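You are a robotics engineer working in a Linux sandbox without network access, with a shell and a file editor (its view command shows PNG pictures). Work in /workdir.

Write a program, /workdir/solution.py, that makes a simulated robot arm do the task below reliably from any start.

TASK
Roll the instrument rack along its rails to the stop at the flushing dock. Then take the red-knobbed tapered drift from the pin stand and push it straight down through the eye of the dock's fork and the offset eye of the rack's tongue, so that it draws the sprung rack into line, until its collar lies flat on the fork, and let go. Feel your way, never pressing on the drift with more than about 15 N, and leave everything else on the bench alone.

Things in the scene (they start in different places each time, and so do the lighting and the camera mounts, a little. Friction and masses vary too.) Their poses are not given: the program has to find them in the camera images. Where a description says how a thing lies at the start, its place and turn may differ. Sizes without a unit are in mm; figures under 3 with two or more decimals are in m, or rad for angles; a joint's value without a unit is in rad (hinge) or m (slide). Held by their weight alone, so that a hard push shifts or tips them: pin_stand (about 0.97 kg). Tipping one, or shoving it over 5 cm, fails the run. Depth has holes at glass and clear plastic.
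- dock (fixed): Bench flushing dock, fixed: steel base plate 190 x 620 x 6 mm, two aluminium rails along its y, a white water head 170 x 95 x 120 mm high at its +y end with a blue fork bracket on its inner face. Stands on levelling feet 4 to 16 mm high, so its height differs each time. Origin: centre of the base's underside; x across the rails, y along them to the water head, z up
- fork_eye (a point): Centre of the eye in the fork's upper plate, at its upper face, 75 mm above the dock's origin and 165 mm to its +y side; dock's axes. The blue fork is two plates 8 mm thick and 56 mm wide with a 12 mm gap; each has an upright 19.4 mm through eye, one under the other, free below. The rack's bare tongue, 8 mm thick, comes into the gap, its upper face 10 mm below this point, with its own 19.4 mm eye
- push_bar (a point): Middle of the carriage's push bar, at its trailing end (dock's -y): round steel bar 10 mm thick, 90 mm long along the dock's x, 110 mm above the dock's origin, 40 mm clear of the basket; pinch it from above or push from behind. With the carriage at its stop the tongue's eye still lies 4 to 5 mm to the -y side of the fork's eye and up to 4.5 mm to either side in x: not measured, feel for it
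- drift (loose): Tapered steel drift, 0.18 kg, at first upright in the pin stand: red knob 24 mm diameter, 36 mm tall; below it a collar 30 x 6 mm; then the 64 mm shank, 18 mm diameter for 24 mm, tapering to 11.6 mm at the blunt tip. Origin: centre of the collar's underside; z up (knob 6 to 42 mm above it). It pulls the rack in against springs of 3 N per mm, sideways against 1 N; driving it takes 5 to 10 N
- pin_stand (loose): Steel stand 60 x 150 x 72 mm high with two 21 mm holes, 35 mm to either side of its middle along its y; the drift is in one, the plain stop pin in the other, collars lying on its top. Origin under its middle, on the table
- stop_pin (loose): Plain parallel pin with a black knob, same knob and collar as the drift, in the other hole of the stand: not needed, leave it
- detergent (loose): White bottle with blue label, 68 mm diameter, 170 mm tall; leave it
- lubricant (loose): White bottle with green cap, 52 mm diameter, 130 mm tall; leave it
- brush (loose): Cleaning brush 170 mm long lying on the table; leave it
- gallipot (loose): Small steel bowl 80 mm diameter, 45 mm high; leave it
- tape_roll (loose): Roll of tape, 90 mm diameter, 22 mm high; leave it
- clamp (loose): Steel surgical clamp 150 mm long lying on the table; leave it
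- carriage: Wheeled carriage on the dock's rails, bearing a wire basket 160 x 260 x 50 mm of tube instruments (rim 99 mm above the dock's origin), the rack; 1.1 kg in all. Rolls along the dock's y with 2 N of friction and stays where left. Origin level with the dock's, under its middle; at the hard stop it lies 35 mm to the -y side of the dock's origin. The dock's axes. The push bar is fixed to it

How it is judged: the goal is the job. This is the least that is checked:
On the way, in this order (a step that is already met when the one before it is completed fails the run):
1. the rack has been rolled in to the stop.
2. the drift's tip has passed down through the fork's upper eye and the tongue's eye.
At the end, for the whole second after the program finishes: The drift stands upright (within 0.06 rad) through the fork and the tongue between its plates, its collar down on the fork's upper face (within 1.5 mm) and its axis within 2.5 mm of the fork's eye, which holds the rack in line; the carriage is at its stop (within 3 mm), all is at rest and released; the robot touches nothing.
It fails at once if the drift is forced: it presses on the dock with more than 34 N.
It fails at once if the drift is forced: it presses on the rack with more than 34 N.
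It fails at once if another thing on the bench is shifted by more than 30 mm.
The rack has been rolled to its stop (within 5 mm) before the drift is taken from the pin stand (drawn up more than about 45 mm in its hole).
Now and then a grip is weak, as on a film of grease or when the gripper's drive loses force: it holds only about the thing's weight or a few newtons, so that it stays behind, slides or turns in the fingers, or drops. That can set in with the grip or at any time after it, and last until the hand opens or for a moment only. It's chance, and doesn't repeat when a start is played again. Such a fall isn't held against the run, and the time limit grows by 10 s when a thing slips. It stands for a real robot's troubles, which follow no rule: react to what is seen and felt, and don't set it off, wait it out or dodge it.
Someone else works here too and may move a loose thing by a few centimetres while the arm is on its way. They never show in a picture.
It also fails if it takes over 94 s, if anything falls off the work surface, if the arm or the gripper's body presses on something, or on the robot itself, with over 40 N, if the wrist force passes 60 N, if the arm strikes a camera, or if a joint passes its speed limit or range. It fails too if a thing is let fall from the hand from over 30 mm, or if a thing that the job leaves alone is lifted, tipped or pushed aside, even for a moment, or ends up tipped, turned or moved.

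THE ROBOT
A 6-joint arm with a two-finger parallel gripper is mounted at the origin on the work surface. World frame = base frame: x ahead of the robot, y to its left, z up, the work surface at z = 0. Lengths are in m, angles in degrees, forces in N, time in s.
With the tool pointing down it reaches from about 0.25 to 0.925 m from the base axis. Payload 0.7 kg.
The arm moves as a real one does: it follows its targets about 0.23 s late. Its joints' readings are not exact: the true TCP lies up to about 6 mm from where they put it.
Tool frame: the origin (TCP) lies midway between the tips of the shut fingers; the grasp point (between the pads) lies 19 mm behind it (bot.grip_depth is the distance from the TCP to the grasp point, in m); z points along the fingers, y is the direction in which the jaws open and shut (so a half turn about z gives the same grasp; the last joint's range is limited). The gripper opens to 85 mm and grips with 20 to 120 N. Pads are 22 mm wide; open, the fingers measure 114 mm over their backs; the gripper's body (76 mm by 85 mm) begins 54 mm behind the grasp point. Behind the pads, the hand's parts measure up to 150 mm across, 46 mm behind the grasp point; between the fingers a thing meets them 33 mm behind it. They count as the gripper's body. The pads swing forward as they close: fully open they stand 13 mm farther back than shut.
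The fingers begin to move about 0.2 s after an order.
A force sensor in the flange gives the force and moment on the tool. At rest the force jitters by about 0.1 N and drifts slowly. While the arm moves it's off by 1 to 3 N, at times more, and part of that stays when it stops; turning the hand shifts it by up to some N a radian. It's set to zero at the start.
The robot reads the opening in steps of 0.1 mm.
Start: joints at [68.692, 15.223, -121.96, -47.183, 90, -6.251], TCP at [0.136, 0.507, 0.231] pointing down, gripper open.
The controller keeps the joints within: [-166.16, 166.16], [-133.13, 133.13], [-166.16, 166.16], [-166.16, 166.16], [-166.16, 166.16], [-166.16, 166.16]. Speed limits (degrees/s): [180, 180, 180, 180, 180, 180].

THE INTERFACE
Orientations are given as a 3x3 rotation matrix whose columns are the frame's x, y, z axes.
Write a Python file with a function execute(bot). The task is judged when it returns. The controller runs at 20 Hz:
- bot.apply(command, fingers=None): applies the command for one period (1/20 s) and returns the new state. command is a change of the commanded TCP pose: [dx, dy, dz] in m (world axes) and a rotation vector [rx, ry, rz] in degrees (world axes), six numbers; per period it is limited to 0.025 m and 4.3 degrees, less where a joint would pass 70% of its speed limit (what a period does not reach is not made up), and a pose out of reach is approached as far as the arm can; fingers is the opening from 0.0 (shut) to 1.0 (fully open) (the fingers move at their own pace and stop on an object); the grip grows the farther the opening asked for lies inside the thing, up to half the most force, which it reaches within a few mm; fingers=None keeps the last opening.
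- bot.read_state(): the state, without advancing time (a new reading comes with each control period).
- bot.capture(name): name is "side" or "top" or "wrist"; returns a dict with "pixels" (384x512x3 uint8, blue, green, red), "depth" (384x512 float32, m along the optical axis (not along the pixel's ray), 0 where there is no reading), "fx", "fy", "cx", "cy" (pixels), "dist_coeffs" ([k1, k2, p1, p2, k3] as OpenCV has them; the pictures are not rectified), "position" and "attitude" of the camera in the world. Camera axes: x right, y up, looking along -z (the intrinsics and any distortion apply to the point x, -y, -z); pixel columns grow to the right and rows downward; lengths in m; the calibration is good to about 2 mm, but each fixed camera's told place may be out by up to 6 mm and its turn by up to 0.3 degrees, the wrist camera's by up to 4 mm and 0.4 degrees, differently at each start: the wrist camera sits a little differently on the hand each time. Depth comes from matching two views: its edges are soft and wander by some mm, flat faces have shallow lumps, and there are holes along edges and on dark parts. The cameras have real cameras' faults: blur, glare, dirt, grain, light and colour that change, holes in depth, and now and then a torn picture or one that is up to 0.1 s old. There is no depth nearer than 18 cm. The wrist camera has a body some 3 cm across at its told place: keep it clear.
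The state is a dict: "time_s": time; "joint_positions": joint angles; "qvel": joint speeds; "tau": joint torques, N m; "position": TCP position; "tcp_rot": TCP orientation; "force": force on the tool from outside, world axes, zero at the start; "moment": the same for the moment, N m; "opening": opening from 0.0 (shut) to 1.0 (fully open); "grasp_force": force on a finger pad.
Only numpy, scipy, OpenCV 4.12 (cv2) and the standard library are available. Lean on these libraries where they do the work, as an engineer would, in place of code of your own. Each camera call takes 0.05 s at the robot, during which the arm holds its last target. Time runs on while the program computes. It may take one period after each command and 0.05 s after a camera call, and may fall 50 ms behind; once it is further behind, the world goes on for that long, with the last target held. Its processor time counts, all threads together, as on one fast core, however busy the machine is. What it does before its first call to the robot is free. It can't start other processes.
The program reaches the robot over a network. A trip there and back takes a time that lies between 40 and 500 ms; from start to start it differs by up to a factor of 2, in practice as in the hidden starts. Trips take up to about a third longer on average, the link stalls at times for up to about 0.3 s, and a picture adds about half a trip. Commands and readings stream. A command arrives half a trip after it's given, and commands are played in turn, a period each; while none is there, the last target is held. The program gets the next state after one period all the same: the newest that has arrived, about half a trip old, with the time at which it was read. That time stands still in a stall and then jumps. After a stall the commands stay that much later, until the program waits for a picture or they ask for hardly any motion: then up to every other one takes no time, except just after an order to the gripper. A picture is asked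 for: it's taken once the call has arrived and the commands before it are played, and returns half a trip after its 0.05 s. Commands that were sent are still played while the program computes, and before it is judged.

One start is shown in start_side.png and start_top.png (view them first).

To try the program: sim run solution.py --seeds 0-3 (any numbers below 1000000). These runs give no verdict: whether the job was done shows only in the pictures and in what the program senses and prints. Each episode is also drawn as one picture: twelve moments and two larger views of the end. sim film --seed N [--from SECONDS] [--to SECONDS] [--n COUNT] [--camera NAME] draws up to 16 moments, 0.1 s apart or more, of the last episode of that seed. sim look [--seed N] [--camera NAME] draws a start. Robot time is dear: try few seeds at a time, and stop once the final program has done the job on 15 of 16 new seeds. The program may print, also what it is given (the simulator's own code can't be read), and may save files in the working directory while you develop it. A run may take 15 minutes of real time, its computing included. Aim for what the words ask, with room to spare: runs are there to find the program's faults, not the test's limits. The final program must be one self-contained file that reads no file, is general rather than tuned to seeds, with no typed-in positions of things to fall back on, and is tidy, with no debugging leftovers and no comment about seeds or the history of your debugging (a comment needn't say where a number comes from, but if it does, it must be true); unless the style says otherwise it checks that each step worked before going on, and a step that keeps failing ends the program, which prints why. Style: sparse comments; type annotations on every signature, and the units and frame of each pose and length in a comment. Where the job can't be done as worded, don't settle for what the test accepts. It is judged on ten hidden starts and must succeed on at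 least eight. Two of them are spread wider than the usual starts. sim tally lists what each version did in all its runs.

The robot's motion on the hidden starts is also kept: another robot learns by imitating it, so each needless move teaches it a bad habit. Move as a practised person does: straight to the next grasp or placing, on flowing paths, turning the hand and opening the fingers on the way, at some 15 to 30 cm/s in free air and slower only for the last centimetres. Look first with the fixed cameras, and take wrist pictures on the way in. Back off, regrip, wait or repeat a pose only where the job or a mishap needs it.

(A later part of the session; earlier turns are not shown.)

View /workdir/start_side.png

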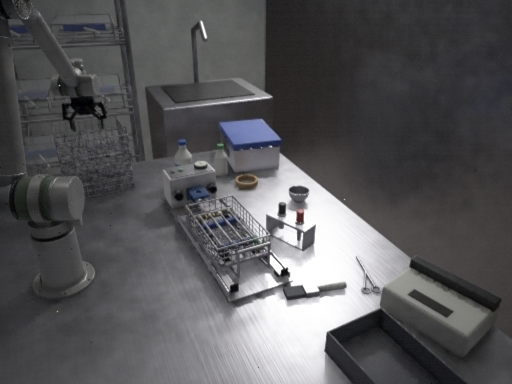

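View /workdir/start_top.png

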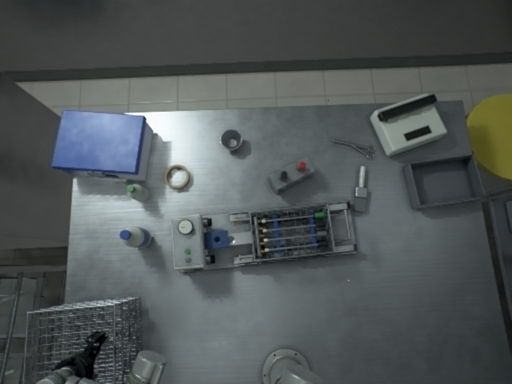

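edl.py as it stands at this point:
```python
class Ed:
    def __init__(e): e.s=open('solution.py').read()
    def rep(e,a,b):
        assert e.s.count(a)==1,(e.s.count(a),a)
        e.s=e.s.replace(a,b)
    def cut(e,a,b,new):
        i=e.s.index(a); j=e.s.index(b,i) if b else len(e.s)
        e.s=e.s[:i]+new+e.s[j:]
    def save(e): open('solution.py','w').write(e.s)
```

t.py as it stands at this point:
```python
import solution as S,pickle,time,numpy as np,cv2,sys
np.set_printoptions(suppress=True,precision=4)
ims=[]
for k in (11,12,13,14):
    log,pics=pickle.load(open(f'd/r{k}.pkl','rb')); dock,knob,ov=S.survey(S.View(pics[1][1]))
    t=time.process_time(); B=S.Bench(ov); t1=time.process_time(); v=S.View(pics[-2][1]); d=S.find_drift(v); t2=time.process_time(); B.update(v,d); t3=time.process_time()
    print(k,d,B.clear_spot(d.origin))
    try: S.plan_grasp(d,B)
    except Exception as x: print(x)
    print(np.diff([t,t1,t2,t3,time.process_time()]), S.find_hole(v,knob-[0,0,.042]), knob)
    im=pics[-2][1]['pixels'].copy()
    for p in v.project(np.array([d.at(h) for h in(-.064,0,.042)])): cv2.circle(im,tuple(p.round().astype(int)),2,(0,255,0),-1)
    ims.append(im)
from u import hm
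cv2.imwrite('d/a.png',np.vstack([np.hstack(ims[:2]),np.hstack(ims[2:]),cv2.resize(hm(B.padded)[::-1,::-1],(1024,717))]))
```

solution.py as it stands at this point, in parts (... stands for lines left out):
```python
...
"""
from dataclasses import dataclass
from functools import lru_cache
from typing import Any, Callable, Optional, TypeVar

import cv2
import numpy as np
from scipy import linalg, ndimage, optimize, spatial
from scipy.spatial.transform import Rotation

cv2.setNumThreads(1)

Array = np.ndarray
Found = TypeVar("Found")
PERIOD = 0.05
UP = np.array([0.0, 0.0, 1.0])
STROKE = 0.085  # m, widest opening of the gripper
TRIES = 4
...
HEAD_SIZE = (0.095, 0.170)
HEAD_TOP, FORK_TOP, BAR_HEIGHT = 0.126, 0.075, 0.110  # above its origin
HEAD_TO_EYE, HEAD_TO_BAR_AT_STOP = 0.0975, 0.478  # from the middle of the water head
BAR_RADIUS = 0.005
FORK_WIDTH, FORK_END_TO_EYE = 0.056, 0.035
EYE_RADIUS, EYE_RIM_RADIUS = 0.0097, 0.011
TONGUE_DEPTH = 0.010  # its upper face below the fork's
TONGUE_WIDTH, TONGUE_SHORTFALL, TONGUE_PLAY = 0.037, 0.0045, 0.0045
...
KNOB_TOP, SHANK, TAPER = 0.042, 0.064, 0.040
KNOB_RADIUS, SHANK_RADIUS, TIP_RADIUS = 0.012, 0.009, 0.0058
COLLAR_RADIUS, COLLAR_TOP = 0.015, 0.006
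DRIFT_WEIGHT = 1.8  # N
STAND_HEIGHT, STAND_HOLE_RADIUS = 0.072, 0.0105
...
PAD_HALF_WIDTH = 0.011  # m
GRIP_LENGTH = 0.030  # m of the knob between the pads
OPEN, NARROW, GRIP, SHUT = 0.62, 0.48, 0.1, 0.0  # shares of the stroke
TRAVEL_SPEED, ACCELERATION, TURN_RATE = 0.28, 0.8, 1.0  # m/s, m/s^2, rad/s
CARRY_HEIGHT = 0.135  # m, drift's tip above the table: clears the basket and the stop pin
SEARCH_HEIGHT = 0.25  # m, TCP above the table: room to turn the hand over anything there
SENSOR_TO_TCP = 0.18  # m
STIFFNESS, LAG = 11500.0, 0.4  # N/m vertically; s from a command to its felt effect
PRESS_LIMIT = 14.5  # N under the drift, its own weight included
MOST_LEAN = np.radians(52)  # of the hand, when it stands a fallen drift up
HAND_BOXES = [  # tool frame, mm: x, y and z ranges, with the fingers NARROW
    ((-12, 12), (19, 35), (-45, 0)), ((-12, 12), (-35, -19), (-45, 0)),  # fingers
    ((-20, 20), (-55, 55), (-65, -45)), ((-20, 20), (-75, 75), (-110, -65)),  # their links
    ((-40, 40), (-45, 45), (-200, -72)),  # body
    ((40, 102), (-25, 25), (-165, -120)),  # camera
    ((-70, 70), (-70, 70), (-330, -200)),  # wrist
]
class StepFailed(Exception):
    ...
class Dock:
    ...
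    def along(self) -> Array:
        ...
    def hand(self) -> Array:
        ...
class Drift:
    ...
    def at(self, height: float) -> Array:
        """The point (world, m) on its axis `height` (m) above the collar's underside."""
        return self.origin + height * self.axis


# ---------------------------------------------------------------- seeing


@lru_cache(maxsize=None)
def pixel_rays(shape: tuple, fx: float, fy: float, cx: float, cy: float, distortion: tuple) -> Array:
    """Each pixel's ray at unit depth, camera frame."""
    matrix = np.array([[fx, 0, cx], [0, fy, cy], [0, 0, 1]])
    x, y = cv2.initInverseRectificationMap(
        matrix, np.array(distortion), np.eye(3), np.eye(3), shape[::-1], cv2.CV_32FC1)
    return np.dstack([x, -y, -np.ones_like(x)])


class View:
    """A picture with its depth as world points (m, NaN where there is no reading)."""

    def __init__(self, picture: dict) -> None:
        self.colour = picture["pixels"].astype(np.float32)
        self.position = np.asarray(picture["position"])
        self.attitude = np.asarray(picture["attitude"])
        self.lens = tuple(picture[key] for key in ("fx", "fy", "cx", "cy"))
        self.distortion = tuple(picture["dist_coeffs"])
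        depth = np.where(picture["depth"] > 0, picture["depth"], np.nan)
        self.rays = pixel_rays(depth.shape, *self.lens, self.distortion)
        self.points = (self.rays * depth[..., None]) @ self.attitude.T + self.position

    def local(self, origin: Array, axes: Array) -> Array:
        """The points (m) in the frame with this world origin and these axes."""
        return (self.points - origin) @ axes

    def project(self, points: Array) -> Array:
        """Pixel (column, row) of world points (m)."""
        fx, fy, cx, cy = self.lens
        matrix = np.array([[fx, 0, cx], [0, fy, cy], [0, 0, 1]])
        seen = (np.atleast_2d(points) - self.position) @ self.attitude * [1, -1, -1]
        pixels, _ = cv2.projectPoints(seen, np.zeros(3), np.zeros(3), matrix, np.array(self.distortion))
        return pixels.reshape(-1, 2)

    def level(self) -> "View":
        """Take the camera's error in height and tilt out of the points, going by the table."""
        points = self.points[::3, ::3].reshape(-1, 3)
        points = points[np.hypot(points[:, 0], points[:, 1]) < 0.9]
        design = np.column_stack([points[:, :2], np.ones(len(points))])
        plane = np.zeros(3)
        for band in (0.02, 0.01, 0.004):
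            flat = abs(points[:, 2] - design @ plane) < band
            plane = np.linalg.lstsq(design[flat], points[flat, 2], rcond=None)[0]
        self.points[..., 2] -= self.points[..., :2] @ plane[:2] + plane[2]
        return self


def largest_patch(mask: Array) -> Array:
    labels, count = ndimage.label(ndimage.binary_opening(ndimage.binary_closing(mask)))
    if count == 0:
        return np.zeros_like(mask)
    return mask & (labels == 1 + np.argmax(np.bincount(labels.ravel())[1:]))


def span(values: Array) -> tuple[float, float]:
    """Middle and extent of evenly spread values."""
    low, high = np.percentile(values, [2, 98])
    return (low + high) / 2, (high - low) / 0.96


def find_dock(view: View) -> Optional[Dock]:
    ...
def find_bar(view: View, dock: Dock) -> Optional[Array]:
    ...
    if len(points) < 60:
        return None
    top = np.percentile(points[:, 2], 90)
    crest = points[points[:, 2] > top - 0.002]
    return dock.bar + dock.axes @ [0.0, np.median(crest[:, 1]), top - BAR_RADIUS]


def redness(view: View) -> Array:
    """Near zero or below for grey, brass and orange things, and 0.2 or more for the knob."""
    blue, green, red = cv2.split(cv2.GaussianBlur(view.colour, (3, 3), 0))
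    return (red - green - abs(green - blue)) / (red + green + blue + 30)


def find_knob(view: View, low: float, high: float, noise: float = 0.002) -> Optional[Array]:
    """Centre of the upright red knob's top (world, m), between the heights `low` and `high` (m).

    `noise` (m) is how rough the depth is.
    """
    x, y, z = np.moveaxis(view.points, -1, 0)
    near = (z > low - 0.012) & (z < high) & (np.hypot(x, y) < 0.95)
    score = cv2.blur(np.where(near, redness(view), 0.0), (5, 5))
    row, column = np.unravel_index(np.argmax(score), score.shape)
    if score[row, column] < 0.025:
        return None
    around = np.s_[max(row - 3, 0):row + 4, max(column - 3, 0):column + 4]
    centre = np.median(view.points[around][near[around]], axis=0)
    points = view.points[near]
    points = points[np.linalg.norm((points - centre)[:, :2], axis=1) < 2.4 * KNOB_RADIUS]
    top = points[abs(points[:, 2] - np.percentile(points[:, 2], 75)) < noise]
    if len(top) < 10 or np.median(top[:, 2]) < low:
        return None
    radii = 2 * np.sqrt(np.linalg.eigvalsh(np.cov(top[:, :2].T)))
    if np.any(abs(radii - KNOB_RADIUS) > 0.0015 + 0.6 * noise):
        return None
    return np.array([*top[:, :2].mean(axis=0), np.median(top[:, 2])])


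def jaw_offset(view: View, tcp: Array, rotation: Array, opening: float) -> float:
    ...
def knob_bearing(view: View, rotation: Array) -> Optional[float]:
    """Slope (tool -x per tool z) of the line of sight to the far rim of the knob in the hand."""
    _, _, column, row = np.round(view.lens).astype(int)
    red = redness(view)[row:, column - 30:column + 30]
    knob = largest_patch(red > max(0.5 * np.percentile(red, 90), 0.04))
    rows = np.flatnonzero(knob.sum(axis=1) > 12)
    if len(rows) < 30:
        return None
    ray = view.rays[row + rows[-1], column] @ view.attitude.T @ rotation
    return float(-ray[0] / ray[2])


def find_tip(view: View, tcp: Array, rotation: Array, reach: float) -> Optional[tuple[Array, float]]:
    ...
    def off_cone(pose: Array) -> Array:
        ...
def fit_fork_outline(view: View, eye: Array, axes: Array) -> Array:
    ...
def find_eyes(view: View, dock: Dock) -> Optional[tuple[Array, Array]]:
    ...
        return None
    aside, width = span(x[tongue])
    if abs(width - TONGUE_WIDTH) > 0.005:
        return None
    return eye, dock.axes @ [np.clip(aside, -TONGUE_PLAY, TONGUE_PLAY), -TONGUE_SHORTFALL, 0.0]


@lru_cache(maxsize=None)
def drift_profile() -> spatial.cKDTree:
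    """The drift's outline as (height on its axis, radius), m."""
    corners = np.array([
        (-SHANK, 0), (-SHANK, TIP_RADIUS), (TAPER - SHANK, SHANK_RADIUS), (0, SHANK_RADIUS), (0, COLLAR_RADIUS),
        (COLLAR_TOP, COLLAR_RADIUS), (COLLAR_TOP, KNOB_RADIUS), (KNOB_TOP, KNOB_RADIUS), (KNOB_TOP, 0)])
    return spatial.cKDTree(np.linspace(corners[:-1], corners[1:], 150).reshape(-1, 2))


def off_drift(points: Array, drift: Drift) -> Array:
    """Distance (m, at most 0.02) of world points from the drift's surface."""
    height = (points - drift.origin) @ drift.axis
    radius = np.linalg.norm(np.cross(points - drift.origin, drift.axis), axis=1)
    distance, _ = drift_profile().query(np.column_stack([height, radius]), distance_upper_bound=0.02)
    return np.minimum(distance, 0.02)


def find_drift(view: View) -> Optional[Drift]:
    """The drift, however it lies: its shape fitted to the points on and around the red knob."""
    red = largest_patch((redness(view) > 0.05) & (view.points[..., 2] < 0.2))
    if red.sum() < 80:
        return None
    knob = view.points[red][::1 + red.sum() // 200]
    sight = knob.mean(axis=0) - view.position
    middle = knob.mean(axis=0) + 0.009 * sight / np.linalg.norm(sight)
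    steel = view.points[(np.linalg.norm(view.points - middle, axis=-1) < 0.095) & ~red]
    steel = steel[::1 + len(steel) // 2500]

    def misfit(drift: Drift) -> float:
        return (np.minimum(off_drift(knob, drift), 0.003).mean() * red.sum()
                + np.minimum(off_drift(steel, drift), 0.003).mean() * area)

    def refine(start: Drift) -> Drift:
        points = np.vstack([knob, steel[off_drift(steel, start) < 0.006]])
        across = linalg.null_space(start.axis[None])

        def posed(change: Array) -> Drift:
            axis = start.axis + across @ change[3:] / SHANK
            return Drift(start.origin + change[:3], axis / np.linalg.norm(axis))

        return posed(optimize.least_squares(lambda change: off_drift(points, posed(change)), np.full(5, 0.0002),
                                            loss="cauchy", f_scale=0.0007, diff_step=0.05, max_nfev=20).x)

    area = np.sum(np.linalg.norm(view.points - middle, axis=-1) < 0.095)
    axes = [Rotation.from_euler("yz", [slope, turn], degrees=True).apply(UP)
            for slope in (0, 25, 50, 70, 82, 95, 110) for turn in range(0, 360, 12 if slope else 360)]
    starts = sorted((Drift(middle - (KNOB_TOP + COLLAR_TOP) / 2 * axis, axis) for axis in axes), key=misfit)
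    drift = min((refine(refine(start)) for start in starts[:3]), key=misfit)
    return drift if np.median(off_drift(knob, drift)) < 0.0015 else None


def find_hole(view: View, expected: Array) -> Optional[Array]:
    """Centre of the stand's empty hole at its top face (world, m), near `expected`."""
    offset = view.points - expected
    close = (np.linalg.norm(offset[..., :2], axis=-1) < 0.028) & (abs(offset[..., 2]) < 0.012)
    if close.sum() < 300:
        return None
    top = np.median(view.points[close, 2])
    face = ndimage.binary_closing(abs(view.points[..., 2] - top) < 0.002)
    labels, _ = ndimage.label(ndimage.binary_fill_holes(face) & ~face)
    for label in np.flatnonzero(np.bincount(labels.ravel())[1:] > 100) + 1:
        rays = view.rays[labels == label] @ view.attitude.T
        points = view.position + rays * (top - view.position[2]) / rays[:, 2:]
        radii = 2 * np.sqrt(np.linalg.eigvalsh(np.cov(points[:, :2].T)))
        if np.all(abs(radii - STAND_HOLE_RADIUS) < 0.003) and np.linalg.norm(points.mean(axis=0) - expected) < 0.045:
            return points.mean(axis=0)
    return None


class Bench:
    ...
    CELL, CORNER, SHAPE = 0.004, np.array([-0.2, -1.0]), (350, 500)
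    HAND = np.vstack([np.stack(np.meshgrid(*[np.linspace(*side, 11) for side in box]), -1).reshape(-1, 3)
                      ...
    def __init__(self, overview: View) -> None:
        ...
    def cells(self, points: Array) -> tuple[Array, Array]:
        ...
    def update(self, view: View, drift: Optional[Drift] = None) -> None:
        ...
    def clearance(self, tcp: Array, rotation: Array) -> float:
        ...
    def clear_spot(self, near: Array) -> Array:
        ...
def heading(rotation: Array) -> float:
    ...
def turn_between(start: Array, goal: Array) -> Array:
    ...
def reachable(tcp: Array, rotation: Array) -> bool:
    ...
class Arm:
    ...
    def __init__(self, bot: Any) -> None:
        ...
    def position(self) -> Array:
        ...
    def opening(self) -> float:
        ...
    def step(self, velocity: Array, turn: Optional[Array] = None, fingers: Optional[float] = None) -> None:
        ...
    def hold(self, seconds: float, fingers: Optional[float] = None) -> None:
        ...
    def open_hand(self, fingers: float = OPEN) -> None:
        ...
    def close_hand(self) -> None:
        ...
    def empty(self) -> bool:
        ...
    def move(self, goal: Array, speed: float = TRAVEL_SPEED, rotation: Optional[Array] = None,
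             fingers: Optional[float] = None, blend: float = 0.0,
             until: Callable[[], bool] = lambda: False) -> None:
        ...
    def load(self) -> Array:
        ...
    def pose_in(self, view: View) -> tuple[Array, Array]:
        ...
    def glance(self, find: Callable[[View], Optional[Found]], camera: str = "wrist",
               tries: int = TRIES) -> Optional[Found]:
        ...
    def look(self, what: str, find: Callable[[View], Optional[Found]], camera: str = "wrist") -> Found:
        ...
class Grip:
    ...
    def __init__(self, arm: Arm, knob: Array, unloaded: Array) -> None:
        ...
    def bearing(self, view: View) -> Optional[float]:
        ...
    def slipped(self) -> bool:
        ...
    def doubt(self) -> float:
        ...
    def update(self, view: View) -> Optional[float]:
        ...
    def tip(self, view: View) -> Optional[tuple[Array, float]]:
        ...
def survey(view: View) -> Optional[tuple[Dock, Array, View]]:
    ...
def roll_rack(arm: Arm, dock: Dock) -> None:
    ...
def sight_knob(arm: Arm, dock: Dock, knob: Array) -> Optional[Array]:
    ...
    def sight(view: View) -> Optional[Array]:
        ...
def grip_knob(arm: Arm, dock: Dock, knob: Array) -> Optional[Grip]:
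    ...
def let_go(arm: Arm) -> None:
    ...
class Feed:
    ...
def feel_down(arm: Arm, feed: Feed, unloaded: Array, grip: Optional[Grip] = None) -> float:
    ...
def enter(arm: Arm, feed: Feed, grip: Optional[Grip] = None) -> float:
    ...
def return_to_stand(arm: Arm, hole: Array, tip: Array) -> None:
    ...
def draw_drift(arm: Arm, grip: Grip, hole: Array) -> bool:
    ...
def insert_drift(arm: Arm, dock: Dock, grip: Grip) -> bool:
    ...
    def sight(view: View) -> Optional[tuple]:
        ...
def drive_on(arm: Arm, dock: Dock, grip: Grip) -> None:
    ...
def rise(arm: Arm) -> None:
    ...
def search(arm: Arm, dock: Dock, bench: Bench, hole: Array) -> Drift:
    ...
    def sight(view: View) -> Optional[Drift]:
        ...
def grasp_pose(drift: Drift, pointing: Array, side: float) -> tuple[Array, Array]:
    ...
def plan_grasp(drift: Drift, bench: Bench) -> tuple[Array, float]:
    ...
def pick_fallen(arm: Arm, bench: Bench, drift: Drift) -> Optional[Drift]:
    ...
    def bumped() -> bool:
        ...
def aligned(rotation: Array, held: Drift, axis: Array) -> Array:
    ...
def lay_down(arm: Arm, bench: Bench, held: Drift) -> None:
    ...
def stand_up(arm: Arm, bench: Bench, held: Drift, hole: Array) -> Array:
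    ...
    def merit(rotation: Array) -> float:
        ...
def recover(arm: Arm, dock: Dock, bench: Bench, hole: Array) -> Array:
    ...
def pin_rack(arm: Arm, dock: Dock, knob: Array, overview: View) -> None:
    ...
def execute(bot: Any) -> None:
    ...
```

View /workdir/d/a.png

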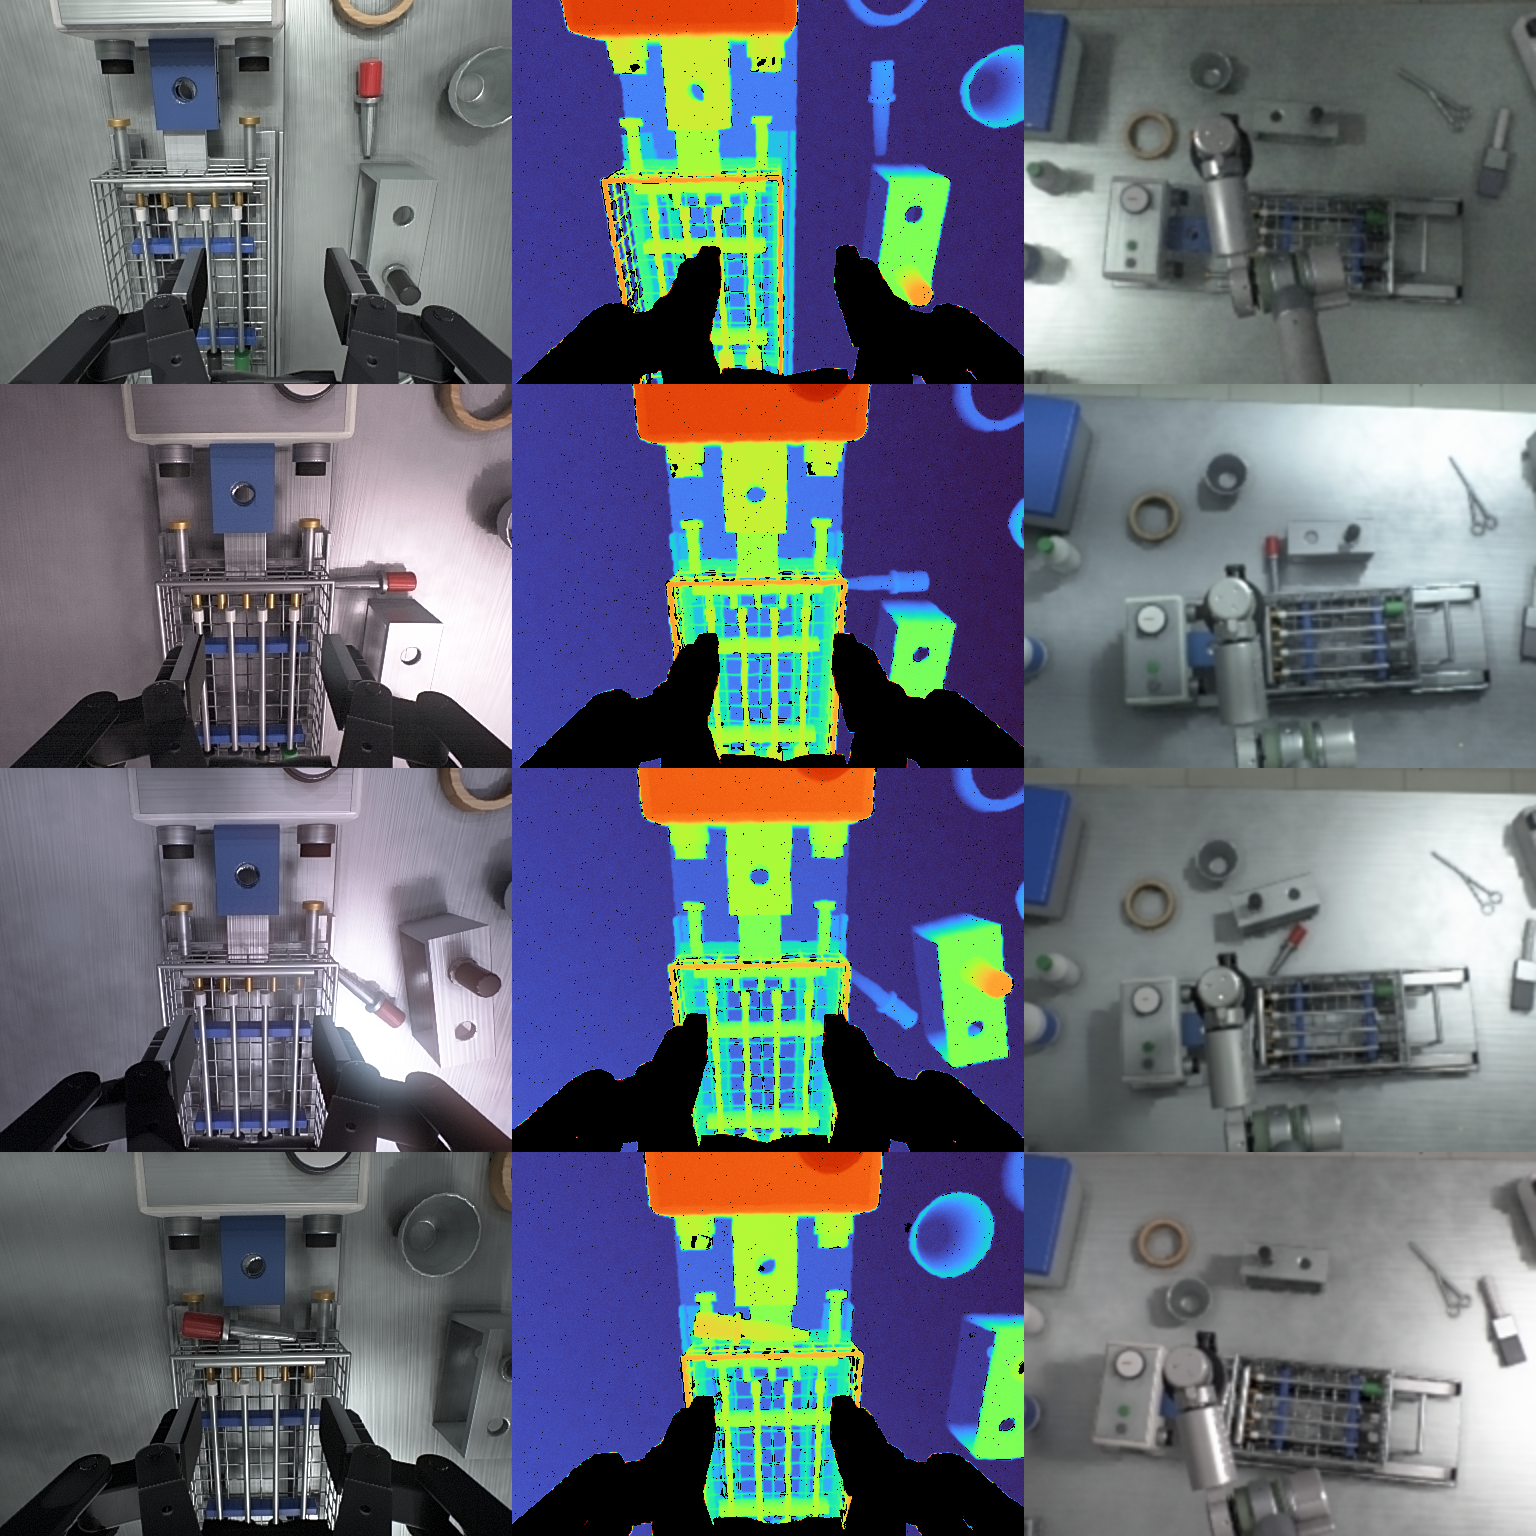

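```bash
cd /workdir; python3 - <<'E'
from edl import Ed
e=Ed()
e.cut('@lru_cache(maxsize=None)\ndef drift_profile','def find_hole','''@lru_cache(maxsize=None)
def drift_distances() -> Array:
    """Signed distance (m) from the drift's surface by height (from -0.1 m) and radius, at 0.5 mm."""
    height, radius = np.mgrid[-0.1:0.08:0.0005, 0:0.04:0.0005]
    outline = np.select([height < -SHANK, height < 0, height < COLLAR_TOP, height < KNOB_TOP],
                        [-1, np.interp(height + SHANK, [0, TAPER], [TIP_RADIUS, SHANK_RADIUS]),
                         COLLAR_RADIUS, KNOB_RADIUS], -1)
    inside = radius < outline - 0.00025
    return 0.0005 * (ndimage.distance_transform_edt(~inside) - ndimage.distance_transform_edt(inside))


def off_drift(points: Array, drift: Drift) -> Array:
    """Signed distance (m) of world points from the drift's surface."""
    height = (points - drift.origin) @ drift.axis
    radius = np.linalg.norm(points - drift.origin - np.outer(height, drift.axis), axis=1)
    return ndimage.map_coordinates(drift_distances(), [(height + 0.1) / 0.0005, radius / 0.0005],
                                   order=1, mode="nearest")


def find_drift(view: View) -> Optional[Drift]:
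    """The drift, however it lies: its shape fitted to the points on and around the red knob."""
    red = largest_patch((redness(view) > 0.05) & (view.points[..., 2] < 0.2))
    if red.sum() < 80:
        return None
    sight = view.points[red].mean(axis=0) - view.position
    middle = view.position + sight * (1 + 0.009 / np.linalg.norm(sight))
    near = np.linalg.norm(view.points - middle, axis=-1) < 0.1
    points, is_red = (values[near][::1 + near.sum() // 4000] for values in (view.points, red))

    def support(drift: Drift) -> float:
        """Points on the surface count for a pose, points within or just beside it against."""
        off = off_drift(points, drift)
        on_knob = (points - drift.origin) @ drift.axis > 0
        return np.sum((abs(off) < 0.002) & (on_knob | ~is_red)) - np.sum((abs(off) > 0.003) & (off < 0.006))

    def refine(start: Drift) -> Drift:
        close = points[is_red | (off_drift(points, start) < 0.005)]
        across = linalg.null_space(start.axis[None])

        def posed(change: Array) -> Drift:
            axis = start.axis + across @ change[3:] / SHANK
            return Drift(start.origin + change[:3], axis / np.linalg.norm(axis))

        return posed(optimize.least_squares(lambda change: off_drift(close, posed(change)), np.zeros(5),
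                                            loss="cauchy", f_scale=0.0007, x_scale=0.002, max_nfev=15).x)

    axes = Rotation.from_euler("yz", [(slope, turn) for slope in (0, 25, 50, 70, 82, 95, 110)
                                      for turn in range(0, 360, 8 if slope else 360)], degrees=True).apply(UP)
    starts = sorted((Drift(middle - (KNOB_TOP + COLLAR_TOP) / 2 * axis, axis) for axis in axes), key=support)
    drift = max((refine(refine(start)) for start in starts[-4:]), key=support)
    return drift if np.median(abs(off_drift(points[is_red], drift))) < 0.0015 else None


''')
e.rep(', optimize, spatial',', optimize')
e.save()
E
python3 t.py && echo ok
```

```text
Traceback (most recent call last):
  File "/workdir/t.py", line 7, in <module>
    print(k,d,B.clear_spot(d.origin))
                           ^^^^^^^^
AttributeError: 'NoneType' object has no attribute 'origin'
```

```bash
cd /workdir; python3 - <<'E'
import solution as S,pickle,numpy as np,cv2
ims=[]
for k in (11,12,13,14):
    log,pics=pickle.load(open(f'd/r{k}.pkl','rb')); v=S.View(pics[-2][1]); r=S.redness(v)
    red=S.largest_patch((r>.05)&(v.points[...,2]<.2)); print(red.sum(), np.median(r[red]),np.argwhere(red).mean(0),S.find_drift(v))
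    ims.append(np.clip(r*1000+50,0,255).astype('u1'))
cv2.imwrite('d/b.png',np.vstack([np.hstack(ims[:2]),np.hstack(ims[2:])]))
E
```

View /workdir/d/b.png

```text
953 0.29289427 [ 78.24658972 369.86778594] None
635 0.19972028 [197.70551181 400.08503937] Drift(origin=array([0.63210481, 0.09657906, 0.00885486]), axis=array([0.99039165, 0.1380182 , 0.00868042]))
320 0.09957233 [ 81.7875   315.109375] Drift(origin=array([0.51957923, 0.24134191, 0.07002415]), axis=array([ 0.13586497, -0.97765017, -0.16043957]))
1136 0.23249876 [174.22183099 201.81073944] Drift(origin=array([0.43210207, 0.17706545, 0.08035145]), axis=array([-0.96947209,  0.22531361,  0.09673493]))
```

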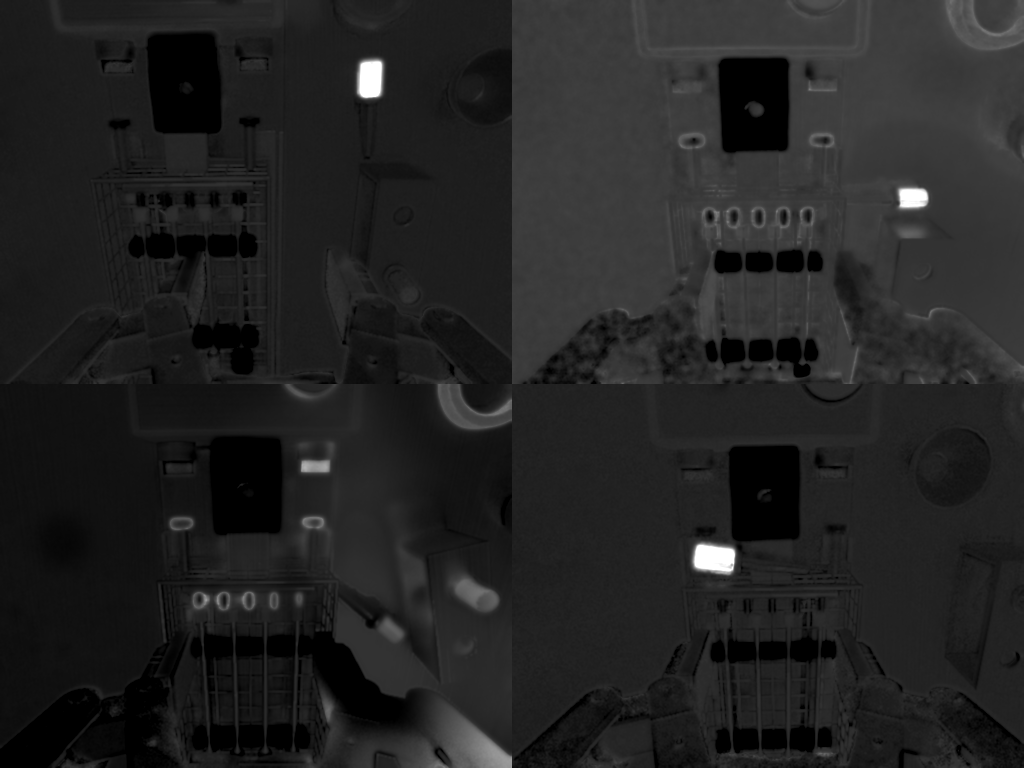

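```bash
cd /workdir; python3 - <<'E'
from edl import Ed
e=Ed()
e.cut('def redness','def find_knob','''def redness(view: View) -> Array:
    """In grey levels: near zero or below for grey, brass and orange things, 30 or more for the knob."""
    cast = np.median(view.colour[::8, ::8], axis=(0, 1)) + 1
    blue, green, red = cv2.split(cv2.GaussianBlur(view.colour, (3, 3), 0) * (cast.mean() / cast))
    return red - green - abs(green - blue)


def reddest_patch(red: Array) -> Array:
    peak = cv2.blur(red, (7, 7)).max()
    return largest_patch(red > max(0.5 * peak, 12))


''')
e.rep('score[row, column] < 0.025','score[row, column] < 8')
e.rep('''    red = redness(view)[row:, column - 30:column + 30]
    knob = largest_patch(red > max(0.5 * np.percentile(red, 90), 0.04))
''','''    knob = reddest_patch(redness(view)[row:, column - 30:column + 30])
''')
e.rep('largest_patch((redness(view) > 0.05) & (view.points[..., 2] < 0.2))','reddest_patch(redness(view) * (view.points[..., 2] < 0.2))')
e.save()
E
python3 t.py && echo ok
cat > reg.py <<'E'
import solution as S,pickle,glob,numpy as np,cv2,sys
np.set_printoptions(suppress=True,precision=4,linewidth=200)
def pk(v,lo,hi,k):
    r=cv2.blur(np.where((v.points[...,2]>lo)&(v.points[...,2]<hi)&(np.hypot(v.points[...,0],v.points[...,1])<.95),S.redness(v),0),(5,5)); far=~(np.linalg.norm(v.points-k,axis=-1)<.04)
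    return round(r.max()),round(r[far].max())
for f in sorted(glob.glob('d/r*.pkl'),key=lambda s:int(s[3:-4]))[int(sys.argv[1]):]:
    log,pics=pickle.load(open(f,'rb'))
    class B:
        def read_state(s): return pics[0][2]
        def capture(s,n): return pics[0][1]
    A=S.Arm(B()); r=S.survey(S.View(pics[1][1])); out=[f]
    if r is None: print(f,'NO SURVEY'); continue
    dock,knob,ov=r; out.append(pk(ov,.09,.13,knob))
    for t,c,s in pics[2:]:
        v=S.View(c)
        if t in('wrist:grip_knob','wrist:sight_knob'):
            k=S.find_knob(v,knob[2]-.015,knob[2]+.02); out.append(k if k is None else (pk(v,.085,.13,k),((k-knob)*1e3).round(1)))
        if t in('wrist:__init__','wrist:draw_drift','wrist:insert_drift','wrist:feel_down'):
            b=S.knob_bearing(v,A.pose_in(v)[1]); out.append(b and round(b,3))
    print(*out)
E
python3 reg.py 0
```

View /workdir/d/a.png

```text
11 Drift(origin=array([0.6811, 0.1982, 0.0094]), axis=array([-0.041 ,  0.989 ,  0.1419])) [ 0.324 -0.38   0.   ]
dbg grasp (np.float64(2.149163203989909), -0.0020228716640795456, array([ 0.0971, -0.5507, -0.829 ]), -1)
[0.0245 0.8724 1.1734 0.2809] [0.7021 0.0841 0.0676] [0.7048 0.085  0.1114]
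12 Drift(origin=array([0.6317, 0.0964, 0.0088]), axis=array([0.9898, 0.1426, 0.0064])) [ 0.264 -0.328  0.   ]
the fallen drift lies where the hand cannot grip it
[0.031  0.3678 0.0404 0.1611] [0.6607 0.0343 0.0664] [0.6649 0.0361 0.1136]
13 Drift(origin=array([0.6239, 0.049 , 0.0115]), axis=array([ 0.8424, -0.5238,  0.1264])) [ 0.26  -0.332  0.   ]
the fallen drift lies where the hand cannot grip it
[0.0246 0.3853 0.0385 0.1794] [0.7042 0.048  0.0682] [0.7125 0.0448 0.1101]
14 Drift(origin=array([0.432 , 0.1772, 0.0804]), axis=array([-0.9696,  0.2248,  0.0962])) [ 0.236 -0.352  0.   ]
the fallen drift lies where the hand cannot grip it
[0.0225 0.3491 0.0346 0.1385] [0.7055 0.0392 0.0675] [0.7095 0.0405 0.1094]
ok
d/r0.pkl (77, 24) ((99, 95), array([-1.1, -6.4, -3.5])) 0.772
d/r1.pkl (55, 15) ((116, 92), array([ 1.2,  1.2, -2.7])) 0.81
d/r2.pkl (52, 12) ((90, 69), array([-0.6,  6.7,  1.4])) 0.789
d/r3.pkl (41, 16) ((95, 91), array([-1.5,  0.6, -3.4])) 0.806
d/r4.pkl (50, 17) ((114, 107), array([ 1.2,  4. , -2.8])) 0.682 0.682 0.675 0.675
d/r5.pkl (64, 24) ((105, 94), array([0.1, 1.5, 2.8])) 0.81 0.81 0.81 0.81
d/r6.pkl (57, 12) ((102, 94), array([-0.8,  0.9, -5.1])) 0.806 0.806
d/r7.pkl (46, 16) ((85, 82), array([2.3, 4.7, 0.5])) None None 0.814 0.814
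d/r8.pkl (64, 18) ((88, 84), array([-1. , -0.9, -3.6])) 0.814 0.81 0.814 0.814
d/r9.pkl (64, 29) ((116, 110), array([ 1.1, -0.6, -2.1])) 0.802 0.793 0.768 0.751
d/r10.pkl (57, 19) ((59, 54), array([ 9.1, -1.1, -2.9])) 0.81 0.806 0.806 0.806
d/r11.pkl (41, 12) ((114, 109), array([-0.3, -2.6, -1.3])) 0.814 0.81 None
d/r12.pkl (48, 39) ((84, 79), array([-1.2, -3.6, -4.1])) 0.81 0.81 None
d/r13.pkl (38, 10) ((50, 39), array([-4.6,  2.4,  0.8])) 0.806 0.802 None
d/r14.pkl (49, 12) ((55, 52), array([-0.2, -2.2,  1.3])) 0.802 0.797 None
```

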